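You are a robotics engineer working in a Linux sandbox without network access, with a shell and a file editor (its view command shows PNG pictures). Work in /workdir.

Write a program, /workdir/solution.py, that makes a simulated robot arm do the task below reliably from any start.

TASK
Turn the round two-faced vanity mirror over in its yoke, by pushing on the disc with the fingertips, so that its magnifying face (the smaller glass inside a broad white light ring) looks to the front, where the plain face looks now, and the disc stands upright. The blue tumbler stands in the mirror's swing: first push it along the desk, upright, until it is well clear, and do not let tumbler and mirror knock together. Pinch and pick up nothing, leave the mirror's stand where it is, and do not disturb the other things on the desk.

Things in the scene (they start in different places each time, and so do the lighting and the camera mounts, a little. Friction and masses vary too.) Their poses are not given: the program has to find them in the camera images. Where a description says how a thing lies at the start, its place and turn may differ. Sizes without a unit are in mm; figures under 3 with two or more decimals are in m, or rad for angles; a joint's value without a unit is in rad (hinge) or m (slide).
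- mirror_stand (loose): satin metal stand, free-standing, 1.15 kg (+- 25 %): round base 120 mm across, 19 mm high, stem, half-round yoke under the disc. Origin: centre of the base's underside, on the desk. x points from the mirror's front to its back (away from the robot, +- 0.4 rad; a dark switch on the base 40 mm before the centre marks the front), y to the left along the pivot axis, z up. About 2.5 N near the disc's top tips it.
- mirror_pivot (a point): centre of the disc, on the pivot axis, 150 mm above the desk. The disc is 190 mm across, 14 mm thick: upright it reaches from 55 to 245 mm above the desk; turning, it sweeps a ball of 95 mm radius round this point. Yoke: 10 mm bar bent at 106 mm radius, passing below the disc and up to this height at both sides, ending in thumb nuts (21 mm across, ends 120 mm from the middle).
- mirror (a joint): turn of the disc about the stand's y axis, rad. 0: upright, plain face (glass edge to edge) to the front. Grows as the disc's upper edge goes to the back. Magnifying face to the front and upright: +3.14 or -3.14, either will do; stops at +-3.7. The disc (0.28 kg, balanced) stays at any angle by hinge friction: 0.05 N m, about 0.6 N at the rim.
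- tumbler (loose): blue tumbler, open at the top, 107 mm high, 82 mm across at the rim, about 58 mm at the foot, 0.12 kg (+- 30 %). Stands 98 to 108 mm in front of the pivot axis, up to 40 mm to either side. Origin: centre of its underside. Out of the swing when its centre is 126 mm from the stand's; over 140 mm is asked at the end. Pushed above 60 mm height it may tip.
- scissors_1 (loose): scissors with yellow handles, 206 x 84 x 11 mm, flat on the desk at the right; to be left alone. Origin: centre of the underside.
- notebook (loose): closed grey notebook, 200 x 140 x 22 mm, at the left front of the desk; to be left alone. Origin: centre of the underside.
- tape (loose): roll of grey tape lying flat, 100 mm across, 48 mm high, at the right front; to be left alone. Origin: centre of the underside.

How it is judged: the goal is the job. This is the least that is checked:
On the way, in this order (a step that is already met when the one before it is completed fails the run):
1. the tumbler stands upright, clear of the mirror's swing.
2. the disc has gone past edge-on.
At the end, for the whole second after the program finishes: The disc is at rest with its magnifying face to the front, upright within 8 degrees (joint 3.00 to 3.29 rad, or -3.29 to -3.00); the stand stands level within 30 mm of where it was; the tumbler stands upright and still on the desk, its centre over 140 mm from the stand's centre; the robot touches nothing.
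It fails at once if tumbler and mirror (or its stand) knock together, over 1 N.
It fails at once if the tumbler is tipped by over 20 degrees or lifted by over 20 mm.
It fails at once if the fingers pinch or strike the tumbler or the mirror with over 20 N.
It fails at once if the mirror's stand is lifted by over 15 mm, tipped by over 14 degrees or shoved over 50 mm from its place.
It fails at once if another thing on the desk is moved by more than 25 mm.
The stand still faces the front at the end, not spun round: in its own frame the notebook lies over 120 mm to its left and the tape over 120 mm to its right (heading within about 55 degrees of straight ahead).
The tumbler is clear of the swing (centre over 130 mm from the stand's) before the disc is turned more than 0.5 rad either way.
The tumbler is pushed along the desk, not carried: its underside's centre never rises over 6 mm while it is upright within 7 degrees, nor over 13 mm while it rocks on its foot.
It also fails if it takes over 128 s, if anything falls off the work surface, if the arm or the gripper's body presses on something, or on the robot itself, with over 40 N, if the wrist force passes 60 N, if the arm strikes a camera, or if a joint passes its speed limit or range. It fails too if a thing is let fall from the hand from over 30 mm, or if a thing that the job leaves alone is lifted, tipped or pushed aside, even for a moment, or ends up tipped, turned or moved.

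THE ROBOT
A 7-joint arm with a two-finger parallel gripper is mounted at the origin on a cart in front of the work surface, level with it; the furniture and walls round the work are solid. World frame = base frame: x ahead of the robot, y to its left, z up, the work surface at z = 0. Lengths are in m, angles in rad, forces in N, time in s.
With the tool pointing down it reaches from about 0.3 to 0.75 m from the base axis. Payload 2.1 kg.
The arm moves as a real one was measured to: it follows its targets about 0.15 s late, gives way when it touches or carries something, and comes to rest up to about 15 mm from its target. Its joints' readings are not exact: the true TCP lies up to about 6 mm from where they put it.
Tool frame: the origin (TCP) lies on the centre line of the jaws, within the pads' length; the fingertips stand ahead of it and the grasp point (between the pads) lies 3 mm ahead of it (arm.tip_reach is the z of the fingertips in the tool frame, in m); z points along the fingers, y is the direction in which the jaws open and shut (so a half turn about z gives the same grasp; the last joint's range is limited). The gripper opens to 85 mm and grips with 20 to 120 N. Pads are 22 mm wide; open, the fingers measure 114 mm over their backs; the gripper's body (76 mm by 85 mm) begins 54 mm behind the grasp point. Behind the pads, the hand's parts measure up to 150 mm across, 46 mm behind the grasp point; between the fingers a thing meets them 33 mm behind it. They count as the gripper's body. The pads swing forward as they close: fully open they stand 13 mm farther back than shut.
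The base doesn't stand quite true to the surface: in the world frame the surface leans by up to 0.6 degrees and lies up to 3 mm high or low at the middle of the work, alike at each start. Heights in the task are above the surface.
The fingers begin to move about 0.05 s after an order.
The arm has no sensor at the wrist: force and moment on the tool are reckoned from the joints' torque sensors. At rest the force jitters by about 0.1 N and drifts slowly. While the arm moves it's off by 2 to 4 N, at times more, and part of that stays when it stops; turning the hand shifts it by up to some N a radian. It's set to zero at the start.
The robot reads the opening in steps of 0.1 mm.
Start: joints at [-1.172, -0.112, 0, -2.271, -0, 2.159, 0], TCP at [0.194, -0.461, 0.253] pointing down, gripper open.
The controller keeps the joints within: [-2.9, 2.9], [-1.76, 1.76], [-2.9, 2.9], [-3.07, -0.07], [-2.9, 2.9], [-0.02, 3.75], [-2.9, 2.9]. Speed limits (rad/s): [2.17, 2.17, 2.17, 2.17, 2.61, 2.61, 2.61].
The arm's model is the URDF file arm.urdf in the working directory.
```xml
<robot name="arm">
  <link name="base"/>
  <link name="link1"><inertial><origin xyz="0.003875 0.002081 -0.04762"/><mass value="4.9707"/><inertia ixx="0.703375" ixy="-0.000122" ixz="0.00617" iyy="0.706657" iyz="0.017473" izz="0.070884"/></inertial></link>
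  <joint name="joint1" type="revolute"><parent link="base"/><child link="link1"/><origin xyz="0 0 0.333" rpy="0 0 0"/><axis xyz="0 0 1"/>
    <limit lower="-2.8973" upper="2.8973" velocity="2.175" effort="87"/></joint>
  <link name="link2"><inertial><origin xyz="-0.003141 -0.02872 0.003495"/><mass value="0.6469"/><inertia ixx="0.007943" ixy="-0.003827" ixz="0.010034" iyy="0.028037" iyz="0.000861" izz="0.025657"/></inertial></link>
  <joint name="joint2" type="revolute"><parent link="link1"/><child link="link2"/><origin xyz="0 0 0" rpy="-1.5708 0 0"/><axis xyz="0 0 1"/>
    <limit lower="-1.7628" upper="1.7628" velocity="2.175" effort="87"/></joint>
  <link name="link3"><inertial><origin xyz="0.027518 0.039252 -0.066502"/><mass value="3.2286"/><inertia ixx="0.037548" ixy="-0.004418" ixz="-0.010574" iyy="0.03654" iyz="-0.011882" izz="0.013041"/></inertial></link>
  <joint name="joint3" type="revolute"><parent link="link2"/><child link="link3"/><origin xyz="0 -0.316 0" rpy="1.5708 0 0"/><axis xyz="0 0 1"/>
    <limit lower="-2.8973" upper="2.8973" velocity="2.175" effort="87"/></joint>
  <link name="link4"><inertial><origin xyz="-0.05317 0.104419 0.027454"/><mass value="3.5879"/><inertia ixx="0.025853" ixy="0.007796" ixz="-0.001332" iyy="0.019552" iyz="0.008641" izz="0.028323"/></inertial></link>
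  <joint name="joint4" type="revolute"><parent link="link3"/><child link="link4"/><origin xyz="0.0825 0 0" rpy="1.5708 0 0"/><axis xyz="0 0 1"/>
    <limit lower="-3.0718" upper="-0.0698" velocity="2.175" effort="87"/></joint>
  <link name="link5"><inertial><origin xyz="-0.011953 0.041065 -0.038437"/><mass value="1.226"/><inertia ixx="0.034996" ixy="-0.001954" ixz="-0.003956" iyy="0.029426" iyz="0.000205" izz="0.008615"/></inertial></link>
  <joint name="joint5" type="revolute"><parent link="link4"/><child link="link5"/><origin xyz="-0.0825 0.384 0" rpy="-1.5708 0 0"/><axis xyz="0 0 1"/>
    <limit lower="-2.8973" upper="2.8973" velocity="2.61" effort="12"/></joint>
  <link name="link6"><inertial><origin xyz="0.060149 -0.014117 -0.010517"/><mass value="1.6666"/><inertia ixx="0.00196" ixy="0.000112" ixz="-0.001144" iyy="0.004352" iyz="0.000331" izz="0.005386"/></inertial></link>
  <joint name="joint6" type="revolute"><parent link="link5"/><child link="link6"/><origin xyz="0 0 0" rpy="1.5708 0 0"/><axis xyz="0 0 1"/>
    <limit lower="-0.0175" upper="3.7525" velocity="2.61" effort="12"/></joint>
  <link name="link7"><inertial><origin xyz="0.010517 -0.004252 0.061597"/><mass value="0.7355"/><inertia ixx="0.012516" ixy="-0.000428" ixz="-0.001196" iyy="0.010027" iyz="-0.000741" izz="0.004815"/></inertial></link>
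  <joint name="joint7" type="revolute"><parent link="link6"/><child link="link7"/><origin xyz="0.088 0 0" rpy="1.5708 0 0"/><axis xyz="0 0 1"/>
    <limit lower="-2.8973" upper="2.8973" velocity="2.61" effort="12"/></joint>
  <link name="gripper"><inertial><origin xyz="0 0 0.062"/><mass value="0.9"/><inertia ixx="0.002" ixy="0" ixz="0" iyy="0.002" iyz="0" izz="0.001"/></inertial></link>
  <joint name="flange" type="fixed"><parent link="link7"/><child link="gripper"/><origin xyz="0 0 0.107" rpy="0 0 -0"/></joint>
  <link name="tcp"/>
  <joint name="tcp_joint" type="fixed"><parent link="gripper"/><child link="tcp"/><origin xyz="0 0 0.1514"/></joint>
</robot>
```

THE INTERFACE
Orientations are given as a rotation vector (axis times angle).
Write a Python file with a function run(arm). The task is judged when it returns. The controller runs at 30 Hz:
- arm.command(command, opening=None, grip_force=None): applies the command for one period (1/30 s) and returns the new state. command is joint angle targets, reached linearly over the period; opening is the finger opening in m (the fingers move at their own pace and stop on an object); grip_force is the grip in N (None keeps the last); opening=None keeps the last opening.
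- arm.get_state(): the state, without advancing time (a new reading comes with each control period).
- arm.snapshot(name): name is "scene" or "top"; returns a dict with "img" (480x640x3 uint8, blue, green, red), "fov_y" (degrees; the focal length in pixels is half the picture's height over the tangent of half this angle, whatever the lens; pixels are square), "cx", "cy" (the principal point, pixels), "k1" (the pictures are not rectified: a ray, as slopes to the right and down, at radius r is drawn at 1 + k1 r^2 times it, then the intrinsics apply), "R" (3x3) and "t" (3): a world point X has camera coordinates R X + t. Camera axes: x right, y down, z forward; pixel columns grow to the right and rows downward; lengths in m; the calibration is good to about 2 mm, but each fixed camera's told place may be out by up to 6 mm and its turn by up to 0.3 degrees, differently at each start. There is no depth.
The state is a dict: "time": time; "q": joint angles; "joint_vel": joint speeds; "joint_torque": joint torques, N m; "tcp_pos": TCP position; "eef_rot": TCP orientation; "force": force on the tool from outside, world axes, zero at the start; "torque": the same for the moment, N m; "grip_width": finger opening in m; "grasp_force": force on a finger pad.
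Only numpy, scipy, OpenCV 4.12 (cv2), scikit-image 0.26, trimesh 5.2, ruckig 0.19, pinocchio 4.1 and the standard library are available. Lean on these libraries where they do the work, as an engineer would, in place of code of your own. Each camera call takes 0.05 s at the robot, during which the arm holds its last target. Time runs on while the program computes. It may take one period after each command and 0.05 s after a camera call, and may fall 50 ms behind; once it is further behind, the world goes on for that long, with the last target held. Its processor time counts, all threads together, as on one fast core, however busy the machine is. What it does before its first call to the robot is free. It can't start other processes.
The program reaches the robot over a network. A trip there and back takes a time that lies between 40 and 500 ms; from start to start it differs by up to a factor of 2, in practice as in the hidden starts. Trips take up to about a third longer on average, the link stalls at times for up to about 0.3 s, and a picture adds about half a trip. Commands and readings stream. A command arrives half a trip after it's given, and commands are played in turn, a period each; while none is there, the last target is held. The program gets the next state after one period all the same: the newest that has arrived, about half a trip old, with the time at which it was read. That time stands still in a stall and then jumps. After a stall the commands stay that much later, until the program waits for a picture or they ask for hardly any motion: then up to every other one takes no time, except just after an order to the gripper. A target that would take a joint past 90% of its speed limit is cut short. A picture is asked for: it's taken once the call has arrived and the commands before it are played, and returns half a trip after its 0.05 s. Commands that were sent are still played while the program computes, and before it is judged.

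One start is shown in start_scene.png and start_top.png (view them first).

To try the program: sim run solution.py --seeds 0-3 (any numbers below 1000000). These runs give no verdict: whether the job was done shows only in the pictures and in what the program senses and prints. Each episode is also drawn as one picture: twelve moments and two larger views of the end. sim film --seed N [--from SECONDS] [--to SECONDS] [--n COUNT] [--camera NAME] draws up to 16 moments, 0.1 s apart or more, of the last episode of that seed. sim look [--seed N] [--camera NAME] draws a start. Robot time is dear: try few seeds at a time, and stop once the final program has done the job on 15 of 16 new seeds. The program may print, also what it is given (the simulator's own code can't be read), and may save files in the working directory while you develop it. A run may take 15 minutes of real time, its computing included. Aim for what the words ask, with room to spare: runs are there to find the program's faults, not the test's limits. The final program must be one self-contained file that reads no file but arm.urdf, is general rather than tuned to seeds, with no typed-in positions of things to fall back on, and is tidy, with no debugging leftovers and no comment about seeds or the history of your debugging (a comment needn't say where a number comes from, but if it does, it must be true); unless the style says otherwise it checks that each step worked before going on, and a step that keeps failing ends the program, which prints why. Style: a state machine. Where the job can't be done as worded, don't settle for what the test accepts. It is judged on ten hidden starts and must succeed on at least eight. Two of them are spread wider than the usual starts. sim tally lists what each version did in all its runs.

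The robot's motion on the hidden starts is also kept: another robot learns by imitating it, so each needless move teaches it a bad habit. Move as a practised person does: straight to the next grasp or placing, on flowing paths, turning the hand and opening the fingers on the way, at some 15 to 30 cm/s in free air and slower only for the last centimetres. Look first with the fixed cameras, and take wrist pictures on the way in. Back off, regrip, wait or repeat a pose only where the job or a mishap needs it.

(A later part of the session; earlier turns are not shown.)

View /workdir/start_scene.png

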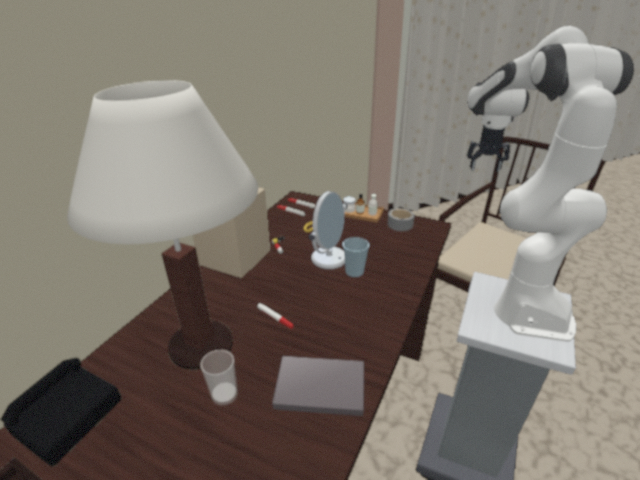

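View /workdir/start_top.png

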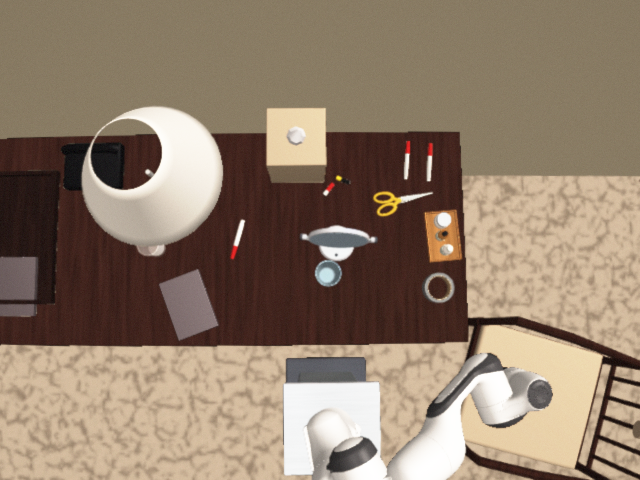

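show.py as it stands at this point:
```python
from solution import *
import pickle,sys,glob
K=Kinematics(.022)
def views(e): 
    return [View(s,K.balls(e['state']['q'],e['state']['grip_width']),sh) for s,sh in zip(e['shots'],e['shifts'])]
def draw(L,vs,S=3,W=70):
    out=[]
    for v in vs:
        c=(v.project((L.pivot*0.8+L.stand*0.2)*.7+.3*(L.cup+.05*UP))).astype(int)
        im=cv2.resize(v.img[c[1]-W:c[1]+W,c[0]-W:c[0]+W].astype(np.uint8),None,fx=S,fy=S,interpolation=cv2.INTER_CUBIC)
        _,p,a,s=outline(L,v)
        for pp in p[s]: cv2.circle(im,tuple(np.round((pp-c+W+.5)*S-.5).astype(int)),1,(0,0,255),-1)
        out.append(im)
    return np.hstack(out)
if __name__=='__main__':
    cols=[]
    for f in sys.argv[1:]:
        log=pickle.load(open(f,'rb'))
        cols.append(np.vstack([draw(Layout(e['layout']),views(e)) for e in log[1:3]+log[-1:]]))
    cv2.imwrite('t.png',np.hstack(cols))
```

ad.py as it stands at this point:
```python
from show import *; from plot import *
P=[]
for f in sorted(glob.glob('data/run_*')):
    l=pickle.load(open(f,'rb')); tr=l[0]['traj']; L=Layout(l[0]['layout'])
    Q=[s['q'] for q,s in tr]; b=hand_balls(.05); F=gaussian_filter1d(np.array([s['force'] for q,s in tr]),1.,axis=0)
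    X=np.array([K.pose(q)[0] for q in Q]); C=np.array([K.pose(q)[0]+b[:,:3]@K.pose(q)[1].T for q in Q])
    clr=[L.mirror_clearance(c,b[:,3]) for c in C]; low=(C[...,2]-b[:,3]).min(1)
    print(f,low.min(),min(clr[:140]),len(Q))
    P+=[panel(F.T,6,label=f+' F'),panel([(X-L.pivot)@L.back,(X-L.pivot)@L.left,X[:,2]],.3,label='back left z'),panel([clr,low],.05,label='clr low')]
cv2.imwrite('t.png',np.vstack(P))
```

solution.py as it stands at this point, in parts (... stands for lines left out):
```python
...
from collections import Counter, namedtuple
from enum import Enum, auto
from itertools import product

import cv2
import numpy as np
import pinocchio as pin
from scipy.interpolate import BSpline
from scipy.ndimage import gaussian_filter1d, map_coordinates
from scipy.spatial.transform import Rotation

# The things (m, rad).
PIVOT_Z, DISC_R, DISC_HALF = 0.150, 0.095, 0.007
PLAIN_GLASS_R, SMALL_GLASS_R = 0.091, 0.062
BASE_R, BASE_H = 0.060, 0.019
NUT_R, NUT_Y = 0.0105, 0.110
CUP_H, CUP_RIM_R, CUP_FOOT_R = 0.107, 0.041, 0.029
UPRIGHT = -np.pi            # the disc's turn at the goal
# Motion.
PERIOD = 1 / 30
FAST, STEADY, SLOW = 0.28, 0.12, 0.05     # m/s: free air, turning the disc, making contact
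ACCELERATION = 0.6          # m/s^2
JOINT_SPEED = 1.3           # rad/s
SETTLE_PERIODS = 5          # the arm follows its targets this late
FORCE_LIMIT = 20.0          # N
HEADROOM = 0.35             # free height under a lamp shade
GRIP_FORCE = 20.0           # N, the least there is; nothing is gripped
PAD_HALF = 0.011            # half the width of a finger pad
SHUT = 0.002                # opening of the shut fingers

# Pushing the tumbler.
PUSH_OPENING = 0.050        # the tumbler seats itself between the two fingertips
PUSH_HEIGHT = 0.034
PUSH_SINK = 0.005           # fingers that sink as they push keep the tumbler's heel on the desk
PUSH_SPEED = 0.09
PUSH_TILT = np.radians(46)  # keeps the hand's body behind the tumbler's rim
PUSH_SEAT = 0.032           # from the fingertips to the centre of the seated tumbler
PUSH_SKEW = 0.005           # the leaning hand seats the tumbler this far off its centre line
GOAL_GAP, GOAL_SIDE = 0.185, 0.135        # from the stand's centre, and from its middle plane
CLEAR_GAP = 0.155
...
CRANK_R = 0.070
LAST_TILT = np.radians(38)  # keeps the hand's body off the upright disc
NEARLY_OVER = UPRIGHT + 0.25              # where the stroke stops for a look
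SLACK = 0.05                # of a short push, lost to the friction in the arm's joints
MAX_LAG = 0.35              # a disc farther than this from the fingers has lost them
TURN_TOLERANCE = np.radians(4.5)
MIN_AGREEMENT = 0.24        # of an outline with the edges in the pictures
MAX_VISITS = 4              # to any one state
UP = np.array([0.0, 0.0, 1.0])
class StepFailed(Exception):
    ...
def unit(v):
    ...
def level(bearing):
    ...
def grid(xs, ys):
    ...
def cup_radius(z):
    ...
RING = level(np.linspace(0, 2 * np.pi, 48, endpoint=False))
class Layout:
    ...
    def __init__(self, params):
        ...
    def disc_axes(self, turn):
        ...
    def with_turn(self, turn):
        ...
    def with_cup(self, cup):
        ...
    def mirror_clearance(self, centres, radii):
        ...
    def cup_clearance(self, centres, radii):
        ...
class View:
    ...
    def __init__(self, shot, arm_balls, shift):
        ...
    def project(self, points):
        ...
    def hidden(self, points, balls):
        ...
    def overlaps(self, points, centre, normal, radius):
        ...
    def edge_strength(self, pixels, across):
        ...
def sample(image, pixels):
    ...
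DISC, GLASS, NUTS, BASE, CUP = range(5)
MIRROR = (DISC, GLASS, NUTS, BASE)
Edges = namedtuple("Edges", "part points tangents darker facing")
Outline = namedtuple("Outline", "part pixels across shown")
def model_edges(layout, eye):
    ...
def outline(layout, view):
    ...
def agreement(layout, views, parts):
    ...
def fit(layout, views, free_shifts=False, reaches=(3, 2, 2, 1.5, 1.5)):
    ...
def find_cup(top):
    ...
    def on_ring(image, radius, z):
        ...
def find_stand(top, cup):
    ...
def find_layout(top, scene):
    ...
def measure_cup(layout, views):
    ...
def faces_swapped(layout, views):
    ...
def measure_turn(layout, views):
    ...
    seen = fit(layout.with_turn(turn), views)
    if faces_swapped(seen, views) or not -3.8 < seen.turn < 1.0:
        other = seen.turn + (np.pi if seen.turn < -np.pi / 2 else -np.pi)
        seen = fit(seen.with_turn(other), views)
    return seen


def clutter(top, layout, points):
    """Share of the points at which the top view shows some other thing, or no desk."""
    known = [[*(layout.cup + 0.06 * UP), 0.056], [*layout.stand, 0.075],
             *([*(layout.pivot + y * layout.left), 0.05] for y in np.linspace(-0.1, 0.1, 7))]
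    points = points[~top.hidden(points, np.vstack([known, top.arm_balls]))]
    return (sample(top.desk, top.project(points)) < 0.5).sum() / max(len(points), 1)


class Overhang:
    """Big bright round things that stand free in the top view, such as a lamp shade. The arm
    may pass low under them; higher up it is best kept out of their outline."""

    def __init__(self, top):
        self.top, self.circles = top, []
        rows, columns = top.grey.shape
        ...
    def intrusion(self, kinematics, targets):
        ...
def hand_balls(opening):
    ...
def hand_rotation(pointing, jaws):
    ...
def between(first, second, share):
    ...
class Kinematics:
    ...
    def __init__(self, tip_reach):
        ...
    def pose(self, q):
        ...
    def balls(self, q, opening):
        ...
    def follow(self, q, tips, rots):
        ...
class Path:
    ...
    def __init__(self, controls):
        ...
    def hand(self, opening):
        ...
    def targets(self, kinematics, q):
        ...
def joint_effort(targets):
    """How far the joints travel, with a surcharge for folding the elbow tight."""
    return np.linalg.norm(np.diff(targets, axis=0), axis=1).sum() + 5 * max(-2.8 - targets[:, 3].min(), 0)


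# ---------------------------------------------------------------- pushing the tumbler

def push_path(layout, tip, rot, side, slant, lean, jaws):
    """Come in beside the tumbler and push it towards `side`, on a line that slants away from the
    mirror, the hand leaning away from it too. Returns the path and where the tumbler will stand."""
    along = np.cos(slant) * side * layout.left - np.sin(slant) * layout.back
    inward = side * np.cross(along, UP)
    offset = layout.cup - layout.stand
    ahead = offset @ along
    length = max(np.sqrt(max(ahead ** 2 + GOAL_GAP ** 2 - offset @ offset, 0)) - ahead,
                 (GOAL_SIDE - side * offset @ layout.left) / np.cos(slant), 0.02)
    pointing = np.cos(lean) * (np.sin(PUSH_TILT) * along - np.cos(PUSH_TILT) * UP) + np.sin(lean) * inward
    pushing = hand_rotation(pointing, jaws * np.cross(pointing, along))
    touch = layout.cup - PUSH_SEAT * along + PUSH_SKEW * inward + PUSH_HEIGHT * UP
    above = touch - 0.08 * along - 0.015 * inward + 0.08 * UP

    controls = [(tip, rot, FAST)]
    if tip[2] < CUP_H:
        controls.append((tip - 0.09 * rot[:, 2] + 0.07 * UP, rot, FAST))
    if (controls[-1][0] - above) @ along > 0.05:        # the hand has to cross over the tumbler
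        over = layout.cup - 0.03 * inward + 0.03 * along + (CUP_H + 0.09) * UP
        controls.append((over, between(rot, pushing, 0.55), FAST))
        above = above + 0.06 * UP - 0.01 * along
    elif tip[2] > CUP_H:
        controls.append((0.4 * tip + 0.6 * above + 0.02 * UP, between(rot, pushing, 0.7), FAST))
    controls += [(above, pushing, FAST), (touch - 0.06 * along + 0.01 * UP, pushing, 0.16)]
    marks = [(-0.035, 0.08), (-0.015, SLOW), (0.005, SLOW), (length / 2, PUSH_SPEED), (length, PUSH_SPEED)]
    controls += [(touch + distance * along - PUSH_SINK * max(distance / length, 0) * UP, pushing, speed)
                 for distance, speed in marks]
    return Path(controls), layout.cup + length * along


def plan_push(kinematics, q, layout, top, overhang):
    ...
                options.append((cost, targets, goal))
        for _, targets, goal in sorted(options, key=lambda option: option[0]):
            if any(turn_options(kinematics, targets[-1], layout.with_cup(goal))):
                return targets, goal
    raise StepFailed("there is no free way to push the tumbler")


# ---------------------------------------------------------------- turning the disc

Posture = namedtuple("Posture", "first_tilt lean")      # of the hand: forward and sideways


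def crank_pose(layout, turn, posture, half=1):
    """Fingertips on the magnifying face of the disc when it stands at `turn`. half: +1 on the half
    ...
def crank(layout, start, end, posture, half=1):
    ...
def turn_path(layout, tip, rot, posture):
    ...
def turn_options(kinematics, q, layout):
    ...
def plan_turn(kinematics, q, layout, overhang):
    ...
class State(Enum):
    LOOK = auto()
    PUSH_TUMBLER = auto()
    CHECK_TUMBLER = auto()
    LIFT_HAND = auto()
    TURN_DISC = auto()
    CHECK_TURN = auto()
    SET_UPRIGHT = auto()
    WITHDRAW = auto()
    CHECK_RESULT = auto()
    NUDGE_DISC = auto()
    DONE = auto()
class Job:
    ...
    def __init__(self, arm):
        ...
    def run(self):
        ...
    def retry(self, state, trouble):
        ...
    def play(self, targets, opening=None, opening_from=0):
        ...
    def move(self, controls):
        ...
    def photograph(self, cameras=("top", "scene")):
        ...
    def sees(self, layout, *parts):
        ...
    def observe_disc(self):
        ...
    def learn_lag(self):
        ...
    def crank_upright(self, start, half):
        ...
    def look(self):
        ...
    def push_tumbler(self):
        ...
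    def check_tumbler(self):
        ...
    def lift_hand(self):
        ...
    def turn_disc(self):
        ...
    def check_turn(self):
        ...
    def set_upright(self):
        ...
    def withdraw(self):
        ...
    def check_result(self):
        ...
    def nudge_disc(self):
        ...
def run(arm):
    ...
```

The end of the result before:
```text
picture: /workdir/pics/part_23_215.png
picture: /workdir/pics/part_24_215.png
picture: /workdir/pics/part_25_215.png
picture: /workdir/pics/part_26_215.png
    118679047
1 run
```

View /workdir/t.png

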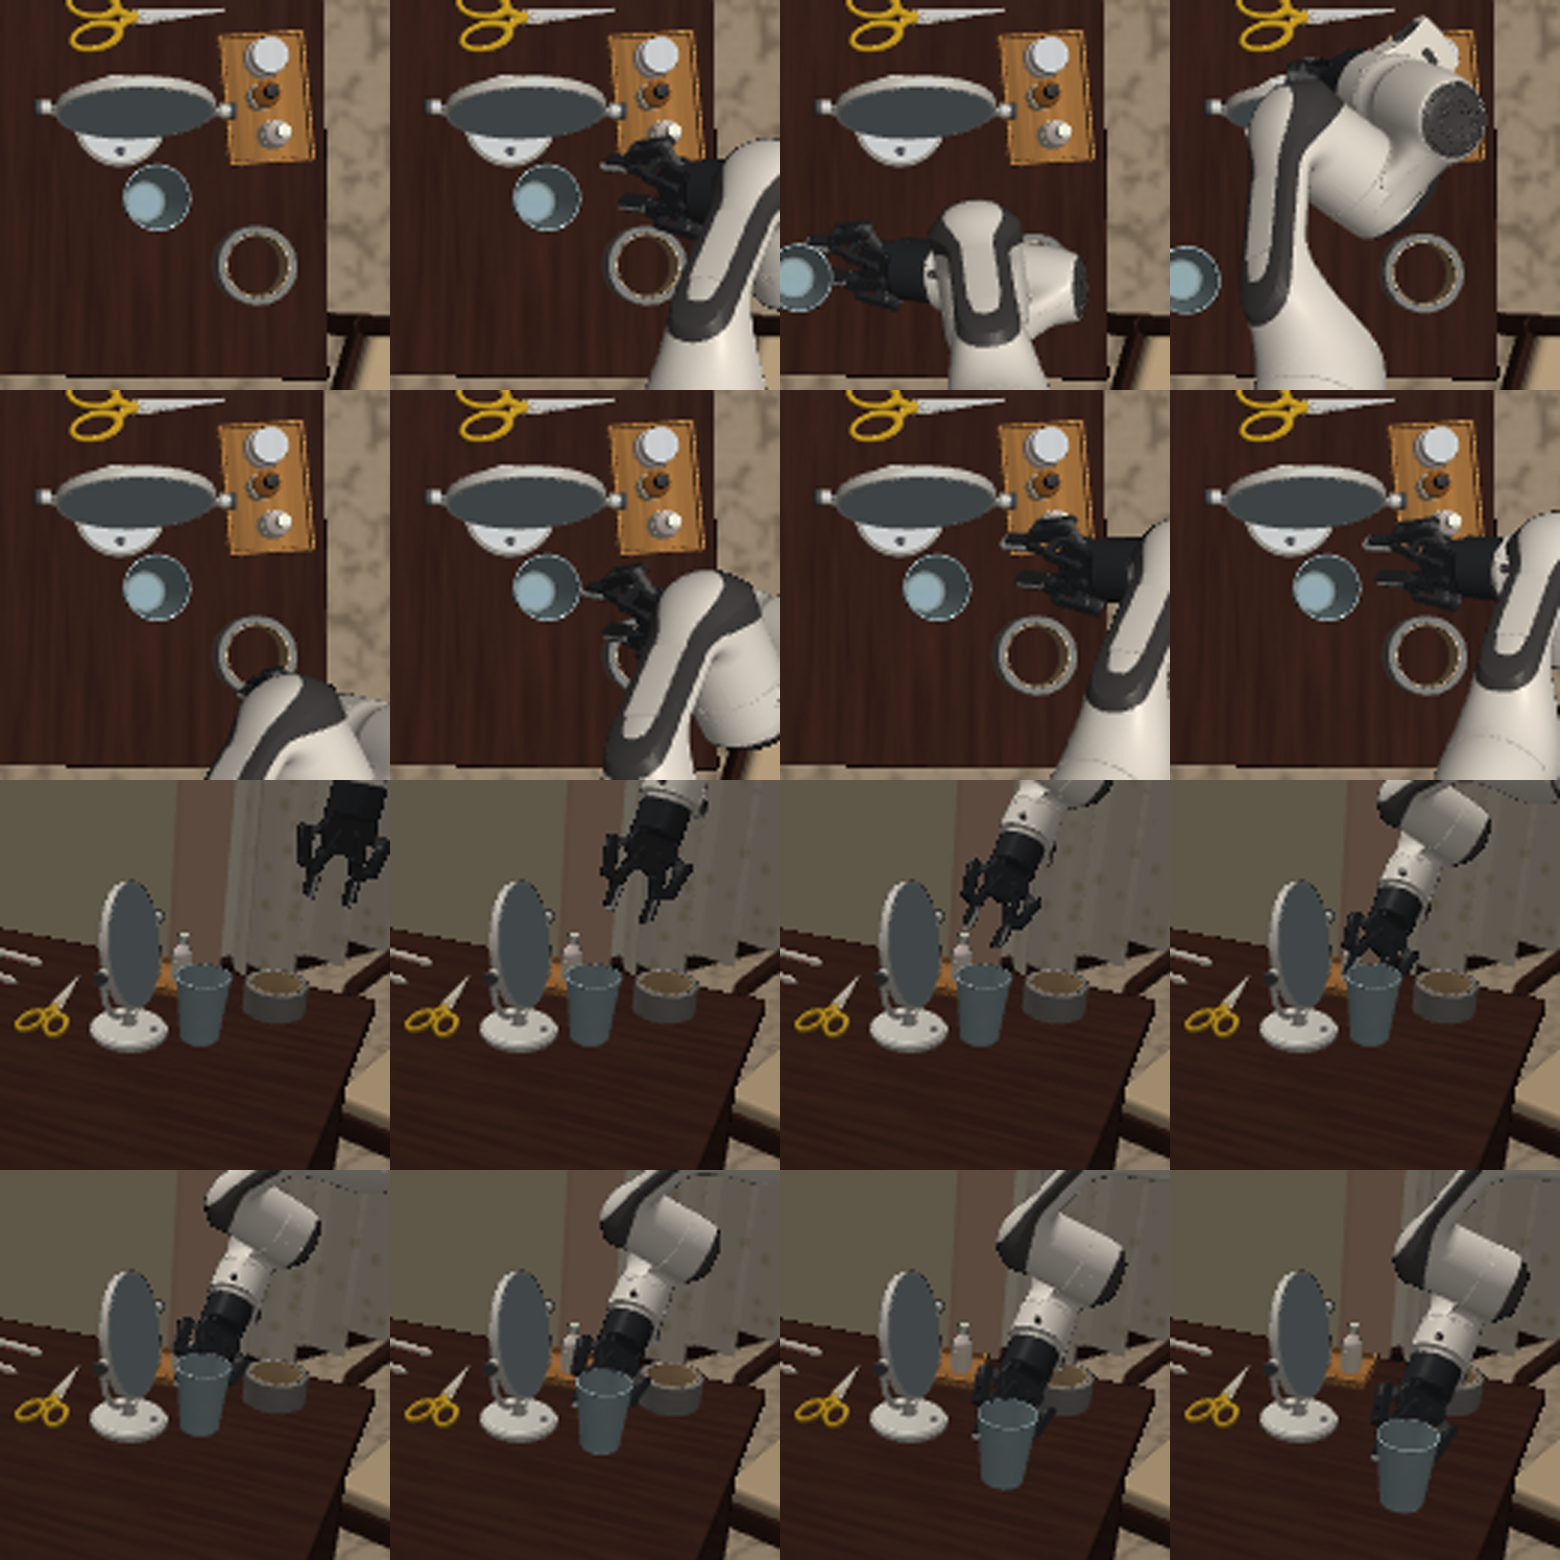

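```bash
cd /workdir; mv data/s_118679047.pkl data/start215.pkl; cp solution.py v11.py; python - <<'E'
s=open('solution.py').read()
def rep(a,b):
    global s
    assert s.count(a)==1,a
    s=s.replace(a,b)
a=s.index("def clutter"); b=s.index("class Overhang")
s=s[:a]+'''class Clutter:
    """The places round the mirror where the top view shows some other thing, or no desk."""

    def __init__(self, top, layout):
        rim = layout.pivot + DISC_R * RING[::2, :2] @ [layout.spoke, layout.left]
        yoke = layout.pivot + NUT_Y * RING[::2, :2] @ [UP, layout.left]
        known = np.vstack([np.column_stack([np.vstack([rim, yoke]), np.full(len(RING), 0.026)]),
                           [*layout.stand, BASE_R + 0.014], [*layout.cup, CUP_FOOT_R + 0.014],
                           [*(layout.cup + CUP_H * UP), CUP_RIM_R + 0.014], top.arm_balls])
        places = layout.cup + grid(*[np.arange(-0.35, 0.35, 0.005)] * 2)
        places = places[sample(cv2.medianBlur(top.desk, 3), top.project(places)) < 0.5]
        places = places[~top.hidden(places, known) & ~top.overlaps(places, layout.pivot, layout.normal, DISC_R)]
        self.places = KDTree(places[:, :2])

    def clearance(self, centres, radii, height):
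        """Least distance of the balls from those places, if things of this height stand there."""
        over = np.maximum(centres[..., 2] - height, 0)
        near = over - radii < 0.04
        sideways = self.places.query(centres[near][:, :2], distance_upper_bound=0.1)[0]
        return np.min(np.hypot(sideways, over[near]) - np.broadcast_to(radii, near.shape)[near], initial=0.04)


'''+s[b:]
rep("from scipy.spatial.transform","from scipy.spatial import KDTree\nfrom scipy.spatial.transform")
rep("HEADROOM =","LOW_THING, TALL_THING = 0.05, 0.11        # heights allowed for: a roll of tape, a small bottle\nHEADROOM =")
a=s.index("def push_path"); b=s.index("# ---------------------------------------------------------------- turning the disc")
s=s[:a]+'''Push = namedtuple("Push", "side slant lean dive jaws")


def push_path(layout, tip, rot, push):
    """Come in beside the tumbler and push it aside. Returns the path and where the tumbler will stand.
    side: +1 to the mirror's left. slant and lean: of the push and of the hand, away from the mirror.
    dive: slope of the last centimetres before the touch. jaws: which way round the hand is turned."""
    along = np.cos(push.slant) * push.side * layout.left - np.sin(push.slant) * layout.back
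    inward = push.side * np.cross(along, UP)
    offset = layout.cup - layout.stand
    ahead = offset @ along
    length = max(np.sqrt(max(ahead ** 2 + GOAL_GAP ** 2 - offset @ offset, 0)) - ahead,
                 (GOAL_SIDE - push.side * offset @ layout.left) / np.cos(push.slant), 0.02)
    pointing = (np.cos(push.lean) * (np.sin(PUSH_TILT) * along - np.cos(PUSH_TILT) * UP)
                + np.sin(push.lean) * inward)
    pushing = hand_rotation(pointing, push.jaws * np.cross(pointing, along))
    touch = layout.cup - PUSH_SEAT * along + PUSH_SKEW * inward + PUSH_HEIGHT * UP
    above = touch - 0.08 * along - 0.015 * inward + (0.08 + 0.04 * push.dive) * UP

    controls = [(tip, rot, FAST)]
    if tip[2] < CUP_H:
        controls.append((tip - 0.09 * rot[:, 2] + 0.07 * UP, rot, FAST))
    if (controls[-1][0] - above) @ along > 0.05:        # the hand has to cross over the tumbler
        over = layout.cup - 0.03 * inward + 0.03 * along + (CUP_H + 0.09) * UP
        controls.append((over, between(rot, pushing, 0.55), FAST))
        above = above + 0.06 * UP - 0.01 * along
    elif tip[2] > CUP_H:
        controls.append((0.4 * tip + 0.6 * above + 0.02 * UP, between(rot, pushing, 0.7), FAST))
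    marks = [(-0.06, 0.01 + 0.05 * push.dive, 0.16), (-0.035, 0.025 * push.dive, 0.08),
             (-0.015, 0.005 * push.dive, SLOW), (0.005, 0, SLOW),
             (length / 2, -PUSH_SINK / 2, PUSH_SPEED), (length, -PUSH_SINK, PUSH_SPEED)]
    controls += [(above, pushing, FAST)]
    controls += [(touch + distance * along + rise * UP, pushing, speed) for distance, rise, speed in marks]
    return Path(controls), layout.cup + length * along


def push_options(layout, tip, rot, clutter):
    """The pushes (cost, path, goal) that keep the hand off the mirror and the tumbler on bare desk.
    The cost is the path's length, plus a charge for each clearance that is smaller than wished."""
    for push in map(Push._make, product((1, -1), np.radians([6, 11, 16, 22, 30]), np.radians([10, 17, 28]),
                                        (0, 0.8), (1, -1))):
        if push.slant + np.arcsin(push.side * unit(layout.cup - layout.stand) @ layout.left) < 0.12:
            continue        # the tumbler would skim the stand's base
        path, goal = push_path(layout, tip, rot, push)
        centres, radii = path.hand(PUSH_OPENING)
        off_mirror = layout.mirror_clearance(centres[::2], radii)
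        cup_room = clutter.clearance(np.linspace(layout.cup, goal, 15), cup_radius(LOW_THING), LOW_THING)
        if off_mirror < 0.008 or cup_room < 0.006:
            continue
        low_room, tall_room = (clutter.clearance(centres[::3], radii, height) for height in (LOW_THING, TALL_THING))
        shortfalls = np.maximum([0.022 - off_mirror, 0.025 - cup_room, 0.02 - low_room, 0.01 - tall_room], 0)
        unusual = 0.1 * push.dive + 1.5 * abs(push.lean - np.radians(17))
        yield path.length + shortfalls @ [50, 40, 70, 10] + unusual, path, goal


def plan_push(kinematics, q, layout, top, overhang):
    """The push that is cheapest, the joints' effort included, and from whose end the arm can go on
    to the disc. Returns its targets and where the tumbler will stand."""
    options = sorted(push_options(layout, *kinematics.pose(q), Clutter(top, layout)), key=lambda option: option[0])
    best_cost, best = np.inf, None
    for cost, path, goal in options:
        if cost + 0.15 > best_cost:     # no push takes less effort than this
            break
        targets = path.targets(kinematics, q)
        if targets is None:
            continue
        cost += 0.1 * joint_effort(targets) + 20 * overhang.intrusion(kinematics, targets)
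        if cost < best_cost and any(turn_options(kinematics, targets[-1], layout.with_cup(goal))):
            best_cost, best = cost, (targets, goal)
    if best is None:
        raise StepFailed("there is no free way to push the tumbler")
    return best


'''+s[b:]
open('solution.py','w').write(s)
E
cat > tc.py <<'E'
from show import *
import solution,time,os
np.set_printoptions(precision=1,suppress=True,linewidth=220)
q0=np.array([-1.172, -0.112, 0, -2.271, -0, 2.159, 0])
S=[(f,list(pickle.load(open(f,'rb')).values())) for f in sorted(glob.glob('data/start*'))]+[(f,pickle.load(open(f,'rb'))[0]['shots']) for f in glob.glob('data/run_*')]
pp=solution.push_path; rec={}
def pp2(L,t,r,p):
    path,g=pp(L,t,r,p); rec[id(g)]=(p,path,g); return path,g
solution.push_path=pp2
I=[]
for f,sh in S:
    vs=[View(s,K.balls(q0,.085),(0,0)) for s in sh]; L=find_layout(*vs); t=time.process_time()
    T,g=plan_push(K,q0,L,vs[0],Overhang(vs[0])); t=time.process_time()-t; p,path,_=rec[id(g)]; C=Clutter(vs[0],L); c,r=path.hand(PUSH_OPENING)
    n=np.argmax((np.linalg.norm((path.tips-L.cup)[:,:2],axis=1)<.05)&(path.tips[:,2]<.07))
    print(f,p.side,np.degrees([p.slant,p.lean]),p.dive,'mirror,cuproom,low,tall,precup',1e3*np.array([L.mirror_clearance(c,r),C.clearance(np.linspace(L.cup,g,15),.035,.05),C.clearance(c,r,.05),C.clearance(c,r,.11),L.cup_clearance(c[:n],r)]),'%.2fs'%t)
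    im=vs[0].img.astype(np.uint8).copy()
    for u in vs[0].project(np.column_stack([C.places.data,np.zeros(C.places.n)])).round().astype(int): im[u[1],u[0]]=(0,0,255)
    cv2.polylines(im,[vs[0].project(path.tips).astype(np.int32)],False,(0,255,0)); cv2.circle(im,tuple(vs[0].project(g).astype(int)),11,(255,255,0))
    I.append(cv2.resize(im[160:360,220:480],None,fx=1.5,fy=1.5,interpolation=cv2.INTER_NEAREST))
cv2.imwrite('t.png',np.vstack([np.hstack(I[i*5:i*5+5]) for i in range(3)]))
E
OMP_NUM_THREADS=1 python tc.py
```

View /workdir/t.png

```text
data/start0.pkl 1 [ 6. 28.] 0.8 mirror,cuproom,low,tall,precup [32.7 27.6  8.1  2.7 14.6] 0.44s
data/start1.pkl 1 [11. 28.] 0 mirror,cuproom,low,tall,precup [34.4 25.9 20.2 18.7 15.7] 0.60s
data/start2.pkl 1 [ 6. 28.] 0.8 mirror,cuproom,low,tall,precup [32.5 24.3 12.1  8.4 15.8] 0.37s
data/start215.pkl 1 [30. 28.] 0 mirror,cuproom,low,tall,precup [ 13.   19.1  -5.8 -26.   16.3] 0.20s
data/start3.pkl 1 [11. 17.] 0.8 mirror,cuproom,low,tall,precup [28.  26.  13.8  5.3 17.9] 0.53s
data/start4.pkl 1 [16. 28.] 0.8 mirror,cuproom,low,tall,precup [26.8 26.6 18.9 16.3 17. ] 0.25s
data/start5.pkl 1 [16. 28.] 0 mirror,cuproom,low,tall,precup [35.8 31.4 19.1 17.5 15.9] 0.38s
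data/start6.pkl 1 [ 6. 17.] 0.8 mirror,cuproom,low,tall,precup [ 24.7  22.8  15.6 -10.   20.3] 0.28s
data/start7.pkl 1 [ 6. 17.] 0 mirror,cuproom,low,tall,precup [26.1 25.2  2.3 -5.4 21.2] 0.32s
data/start8.pkl 1 [16. 28.] 0 mirror,cuproom,low,tall,precup [27.9 20.8 11.4  3.3 17.3] 0.29s
data/start9.pkl 1 [ 6. 28.] 0.8 mirror,cuproom,low,tall,precup [ 33.1  31.   13.5 -10.9  15. ] 0.26s
data/run_067_+007.pkl 1 [22. 28.] 0 mirror,cuproom,low,tall,precup [25.3 25.2 19.1 17.6 15.7] 0.25s
data/run_063_-009.pkl 1 [16. 28.] 0.8 mirror,cuproom,low,tall,precup [26.8 26.6 18.9 16.3 17. ] 0.26s
data/run_054_-013.pkl -1 [ 6. 28.] 0.8 mirror,cuproom,low,tall,precup [31.5 23.5  6.8  1.2 15.7] 0.23s
data/run_058_-007.pkl 1 [30. 28.] 0 mirror,cuproom,low,tall,precup [ 12.8  21.4  23.2 -26.6  16.3] 0.35s
```

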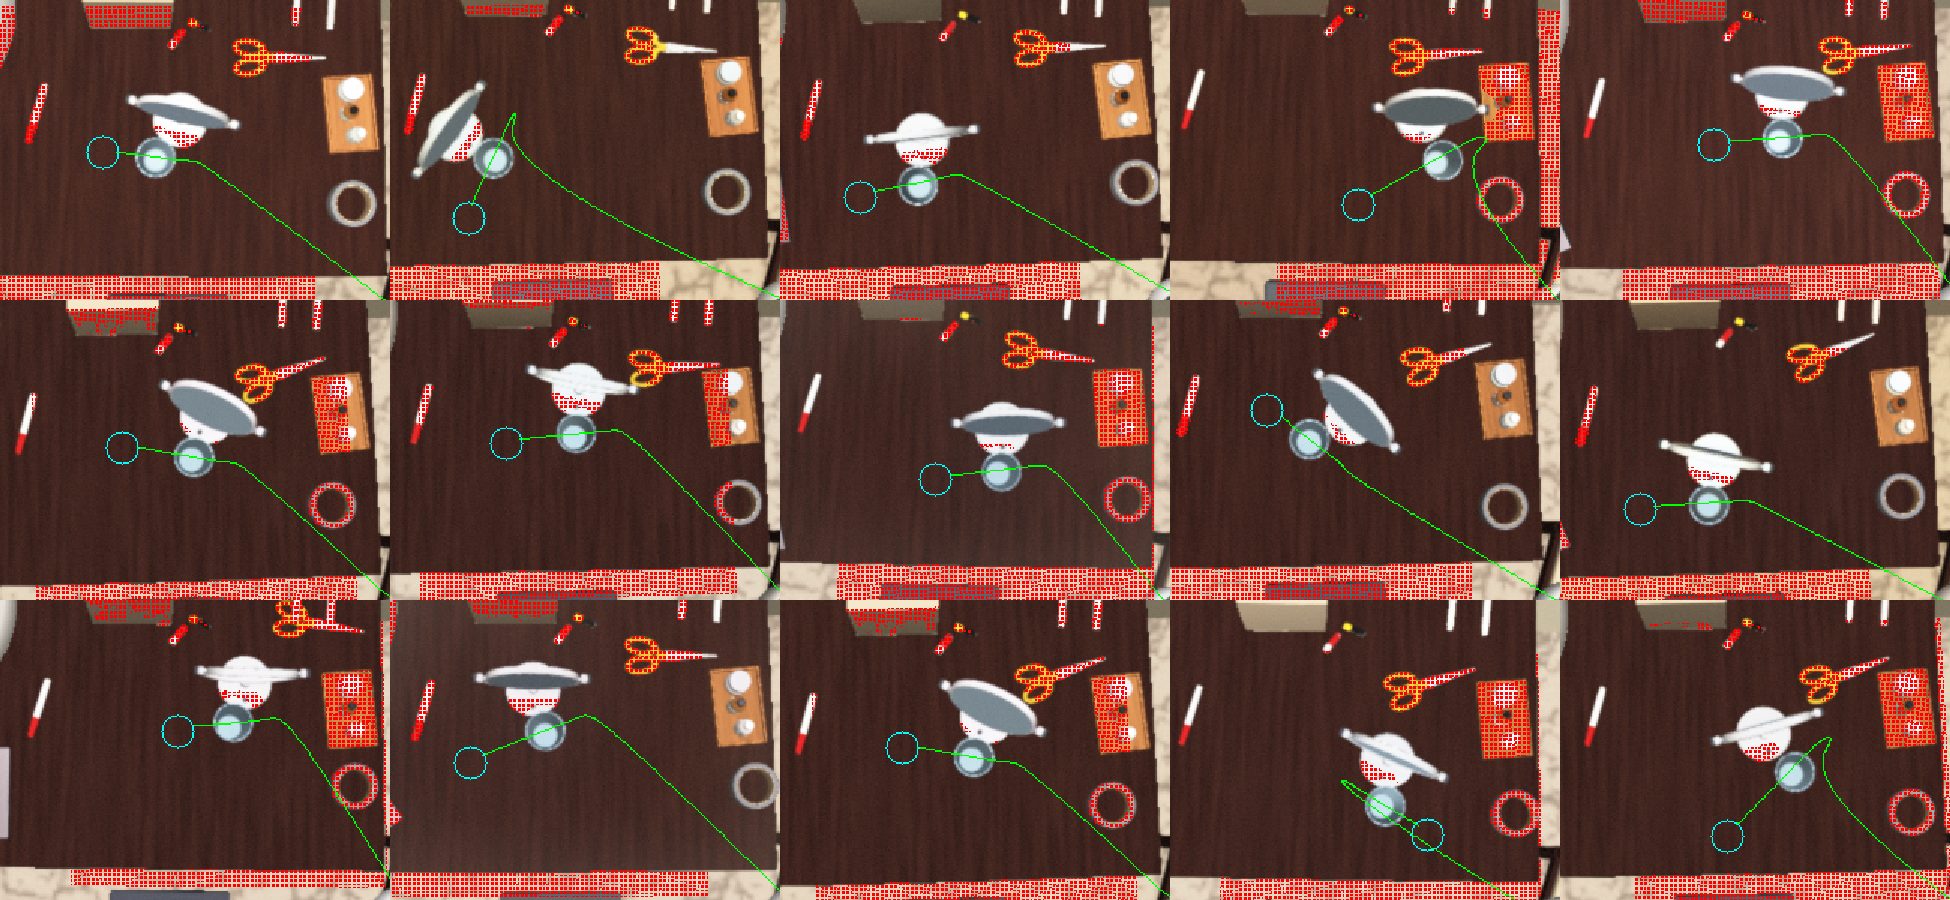

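```bash
cd /workdir; python - <<'E'
s=open('solution.py').read()
a="[*layout.stand, BASE_R + 0.014], [*layout.cup, CUP_FOOT_R + 0.014],"
assert a in s
s=s.replace(a,"[*(layout.stand + BASE_H * UP), BASE_R + 0.014],\n                           [*(layout.cup + 0.02 * UP), CUP_FOOT_R + 0.016],")
open('solution.py','w').write(s)
E
OMP_NUM_THREADS=1 python tc.py
cat >> tc.py <<'E'
sh=dict(S)['data/start215.pkl']; vs=[View(s,K.balls(q0,.085),(0,0)) for s in sh]; L=find_layout(*vs); C=Clutter(vs[0],L); print(L.params*1e3)
for cost,path,g in sorted(push_options(L,*K.pose(q0),C),key=lambda o:o[0])[:16]:
    p=rec[id(g)][0]; c,r=path.hand(PUSH_OPENING)
    print('%.2f'%cost,p.side,np.degrees([p.slant,p.lean]),p.dive,p.jaws,1e3*np.array([L.mirror_clearance(c,r),C.clearance(np.linspace(L.cup,g,15),.035,.05),C.clearance(c,r,.05),C.clearance(c,r,.11)]))
for sl in (6,11,16,22,30,40):
    path,g=pp(L,*K.pose(q0),Push(-1,np.radians(sl),.3,0,1)); print(sl,[round(1e3*C.clearance(x[None],.035,.05)) for x in np.linspace(L.cup,g,6)],[round(1e3*np.linalg.norm(x-L.stand)) for x in np.linspace(L.cup,g,6)])
E
OMP_NUM_THREADS=1 python tc.py | tail -23
```

View /workdir/t.png

```text
data/start0.pkl 1 [ 6. 17.] 0 mirror,cuproom,low,tall,precup [24.8 40.  40.  40.  20.1] 0.32s
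data/start1.pkl 1 [11. 17.] 0 mirror,cuproom,low,tall,precup [26.8 40.  40.  40.  19. ] 0.76s
data/start2.pkl 1 [ 6. 17.] 0 mirror,cuproom,low,tall,precup [24.9 40.  40.  40.  21.6] 0.21s
data/start215.pkl 1 [30. 28.] 0 mirror,cuproom,low,tall,precup [ 13.   40.   -5.8 -26.   16.3] 0.20s
data/start3.pkl 1 [11. 17.] 0.8 mirror,cuproom,low,tall,precup [28.  40.  40.   5.3 17.9] 0.28s
data/start4.pkl 1 [16. 28.] 0 mirror,cuproom,low,tall,precup [27.  40.  40.   5.6 16.3] 0.35s
data/start5.pkl 1 [16. 17.] 0 mirror,cuproom,low,tall,precup [22.9 40.  40.  30.9 20.1] 0.23s
data/start6.pkl 1 [ 6. 17.] 0.8 mirror,cuproom,low,tall,precup [ 24.7  40.   40.  -10.   20.3] 0.37s
data/start7.pkl 1 [ 6. 17.] 0 mirror,cuproom,low,tall,precup [26.1 40.  40.  24.4 21.2] 0.26s
data/start8.pkl -1 [ 6. 17.] 0 mirror,cuproom,low,tall,precup [24.6 40.  40.  40.  19.6] 0.40s
data/start9.pkl 1 [ 6. 17.] 0 mirror,cuproom,low,tall,precup [ 25.1  40.   40.  -15.4  20.6] 0.47s
data/run_067_+007.pkl -1 [ 6. 17.] 0 mirror,cuproom,low,tall,precup [25.1 40.  40.  15.5 19.3] 0.34s
data/run_063_-009.pkl 1 [16. 28.] 0 mirror,cuproom,low,tall,precup [27.  40.  40.   5.6 16.3] 0.32s
data/run_054_-013.pkl -1 [ 6. 17.] 0 mirror,cuproom,low,tall,precup [24.1 40.  40.  40.  21.6] 0.26s
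data/run_058_-007.pkl -1 [ 6. 17.] 0 mirror,cuproom,low,tall,precup [25.1 40.  40.  40.  20.5] 0.29s
data/start1.pkl 1 [11. 17.] 0 mirror,cuproom,low,tall,precup [26.8 40.  40.  40.  19. ] 0.46s
data/start2.pkl 1 [ 6. 17.] 0 mirror,cuproom,low,tall,precup [24.9 40.  40.  40.  21.6] 0.22s
data/start215.pkl 1 [30. 28.] 0 mirror,cuproom,low,tall,precup [ 13.   40.   -5.8 -26.   16.3] 0.21s
data/start3.pkl 1 [11. 17.] 0.8 mirror,cuproom,low,tall,precup [28.  40.  40.   5.3 17.9] 0.29s
data/start4.pkl 1 [16. 28.] 0 mirror,cuproom,low,tall,precup [27.  40.  40.   5.6 16.3] 0.31s
data/start5.pkl 1 [16. 17.] 0 mirror,cuproom,low,tall,precup [22.9 40.  40.  30.9 20.1] 0.24s
data/start6.pkl 1 [ 6. 17.] 0.8 mirror,cuproom,low,tall,precup [ 24.7  40.   40.  -10.   20.3] 0.29s
data/start7.pkl 1 [ 6. 17.] 0 mirror,cuproom,low,tall,precup [26.1 40.  40.  24.4 21.2] 0.22s
data/start8.pkl -1 [ 6. 17.] 0 mirror,cuproom,low,tall,precup [24.6 40.  40.  40.  19.6] 0.39s
data/start9.pkl 1 [ 6. 17.] 0 mirror,cuproom,low,tall,precup [ 25.1  40.   40.  -15.4  20.6] 0.28s
data/run_067_+007.pkl -1 [ 6. 17.] 0 mirror,cuproom,low,tall,precup [25.1 40.  40.  15.5 19.3] 0.34s
data/run_063_-009.pkl 1 [16. 28.] 0 mirror,cuproom,low,tall,precup [27.  40.  40.   5.6 16.3] 0.31s
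data/run_054_-013.pkl -1 [ 6. 17.] 0 mirror,cuproom,low,tall,precup [24.1 40.  40.  40.  21.6] 0.24s
data/run_058_-007.pkl -1 [ 6. 17.] 0 mirror,cuproom,low,tall,precup [25.1 40.  40.  40.  20.5] 0.28s
[ 599.5 -195.    -9.4  239.2  496.5 -227.1]
3.55 1 [30. 28.] 0 1 [ 13.   40.   -5.8 -19.1]
3.56 1 [30. 28.] 0 -1 [ 13.   40.   -5.8 -26. ]
6 [40, 40, 36, 18, 1, -9] [108, 119, 133, 149, 166, 185]
11 [40, 40, 36, 18, 0, -16] [108, 120, 134, 150, 167, 185]
16 [40, 40, 35, 15, -3, -22] [108, 121, 136, 153, 170, 189]
22 [40, 40, 33, 11, -10, -27] [108, 123, 140, 159, 178, 197]
30 [40, 40, 30, 7, -17, -34] [108, 126, 146, 167, 189, 211]
40 [40, 40, 25, -1, -26, -33] [108, 131, 156, 181, 206, 232]
```

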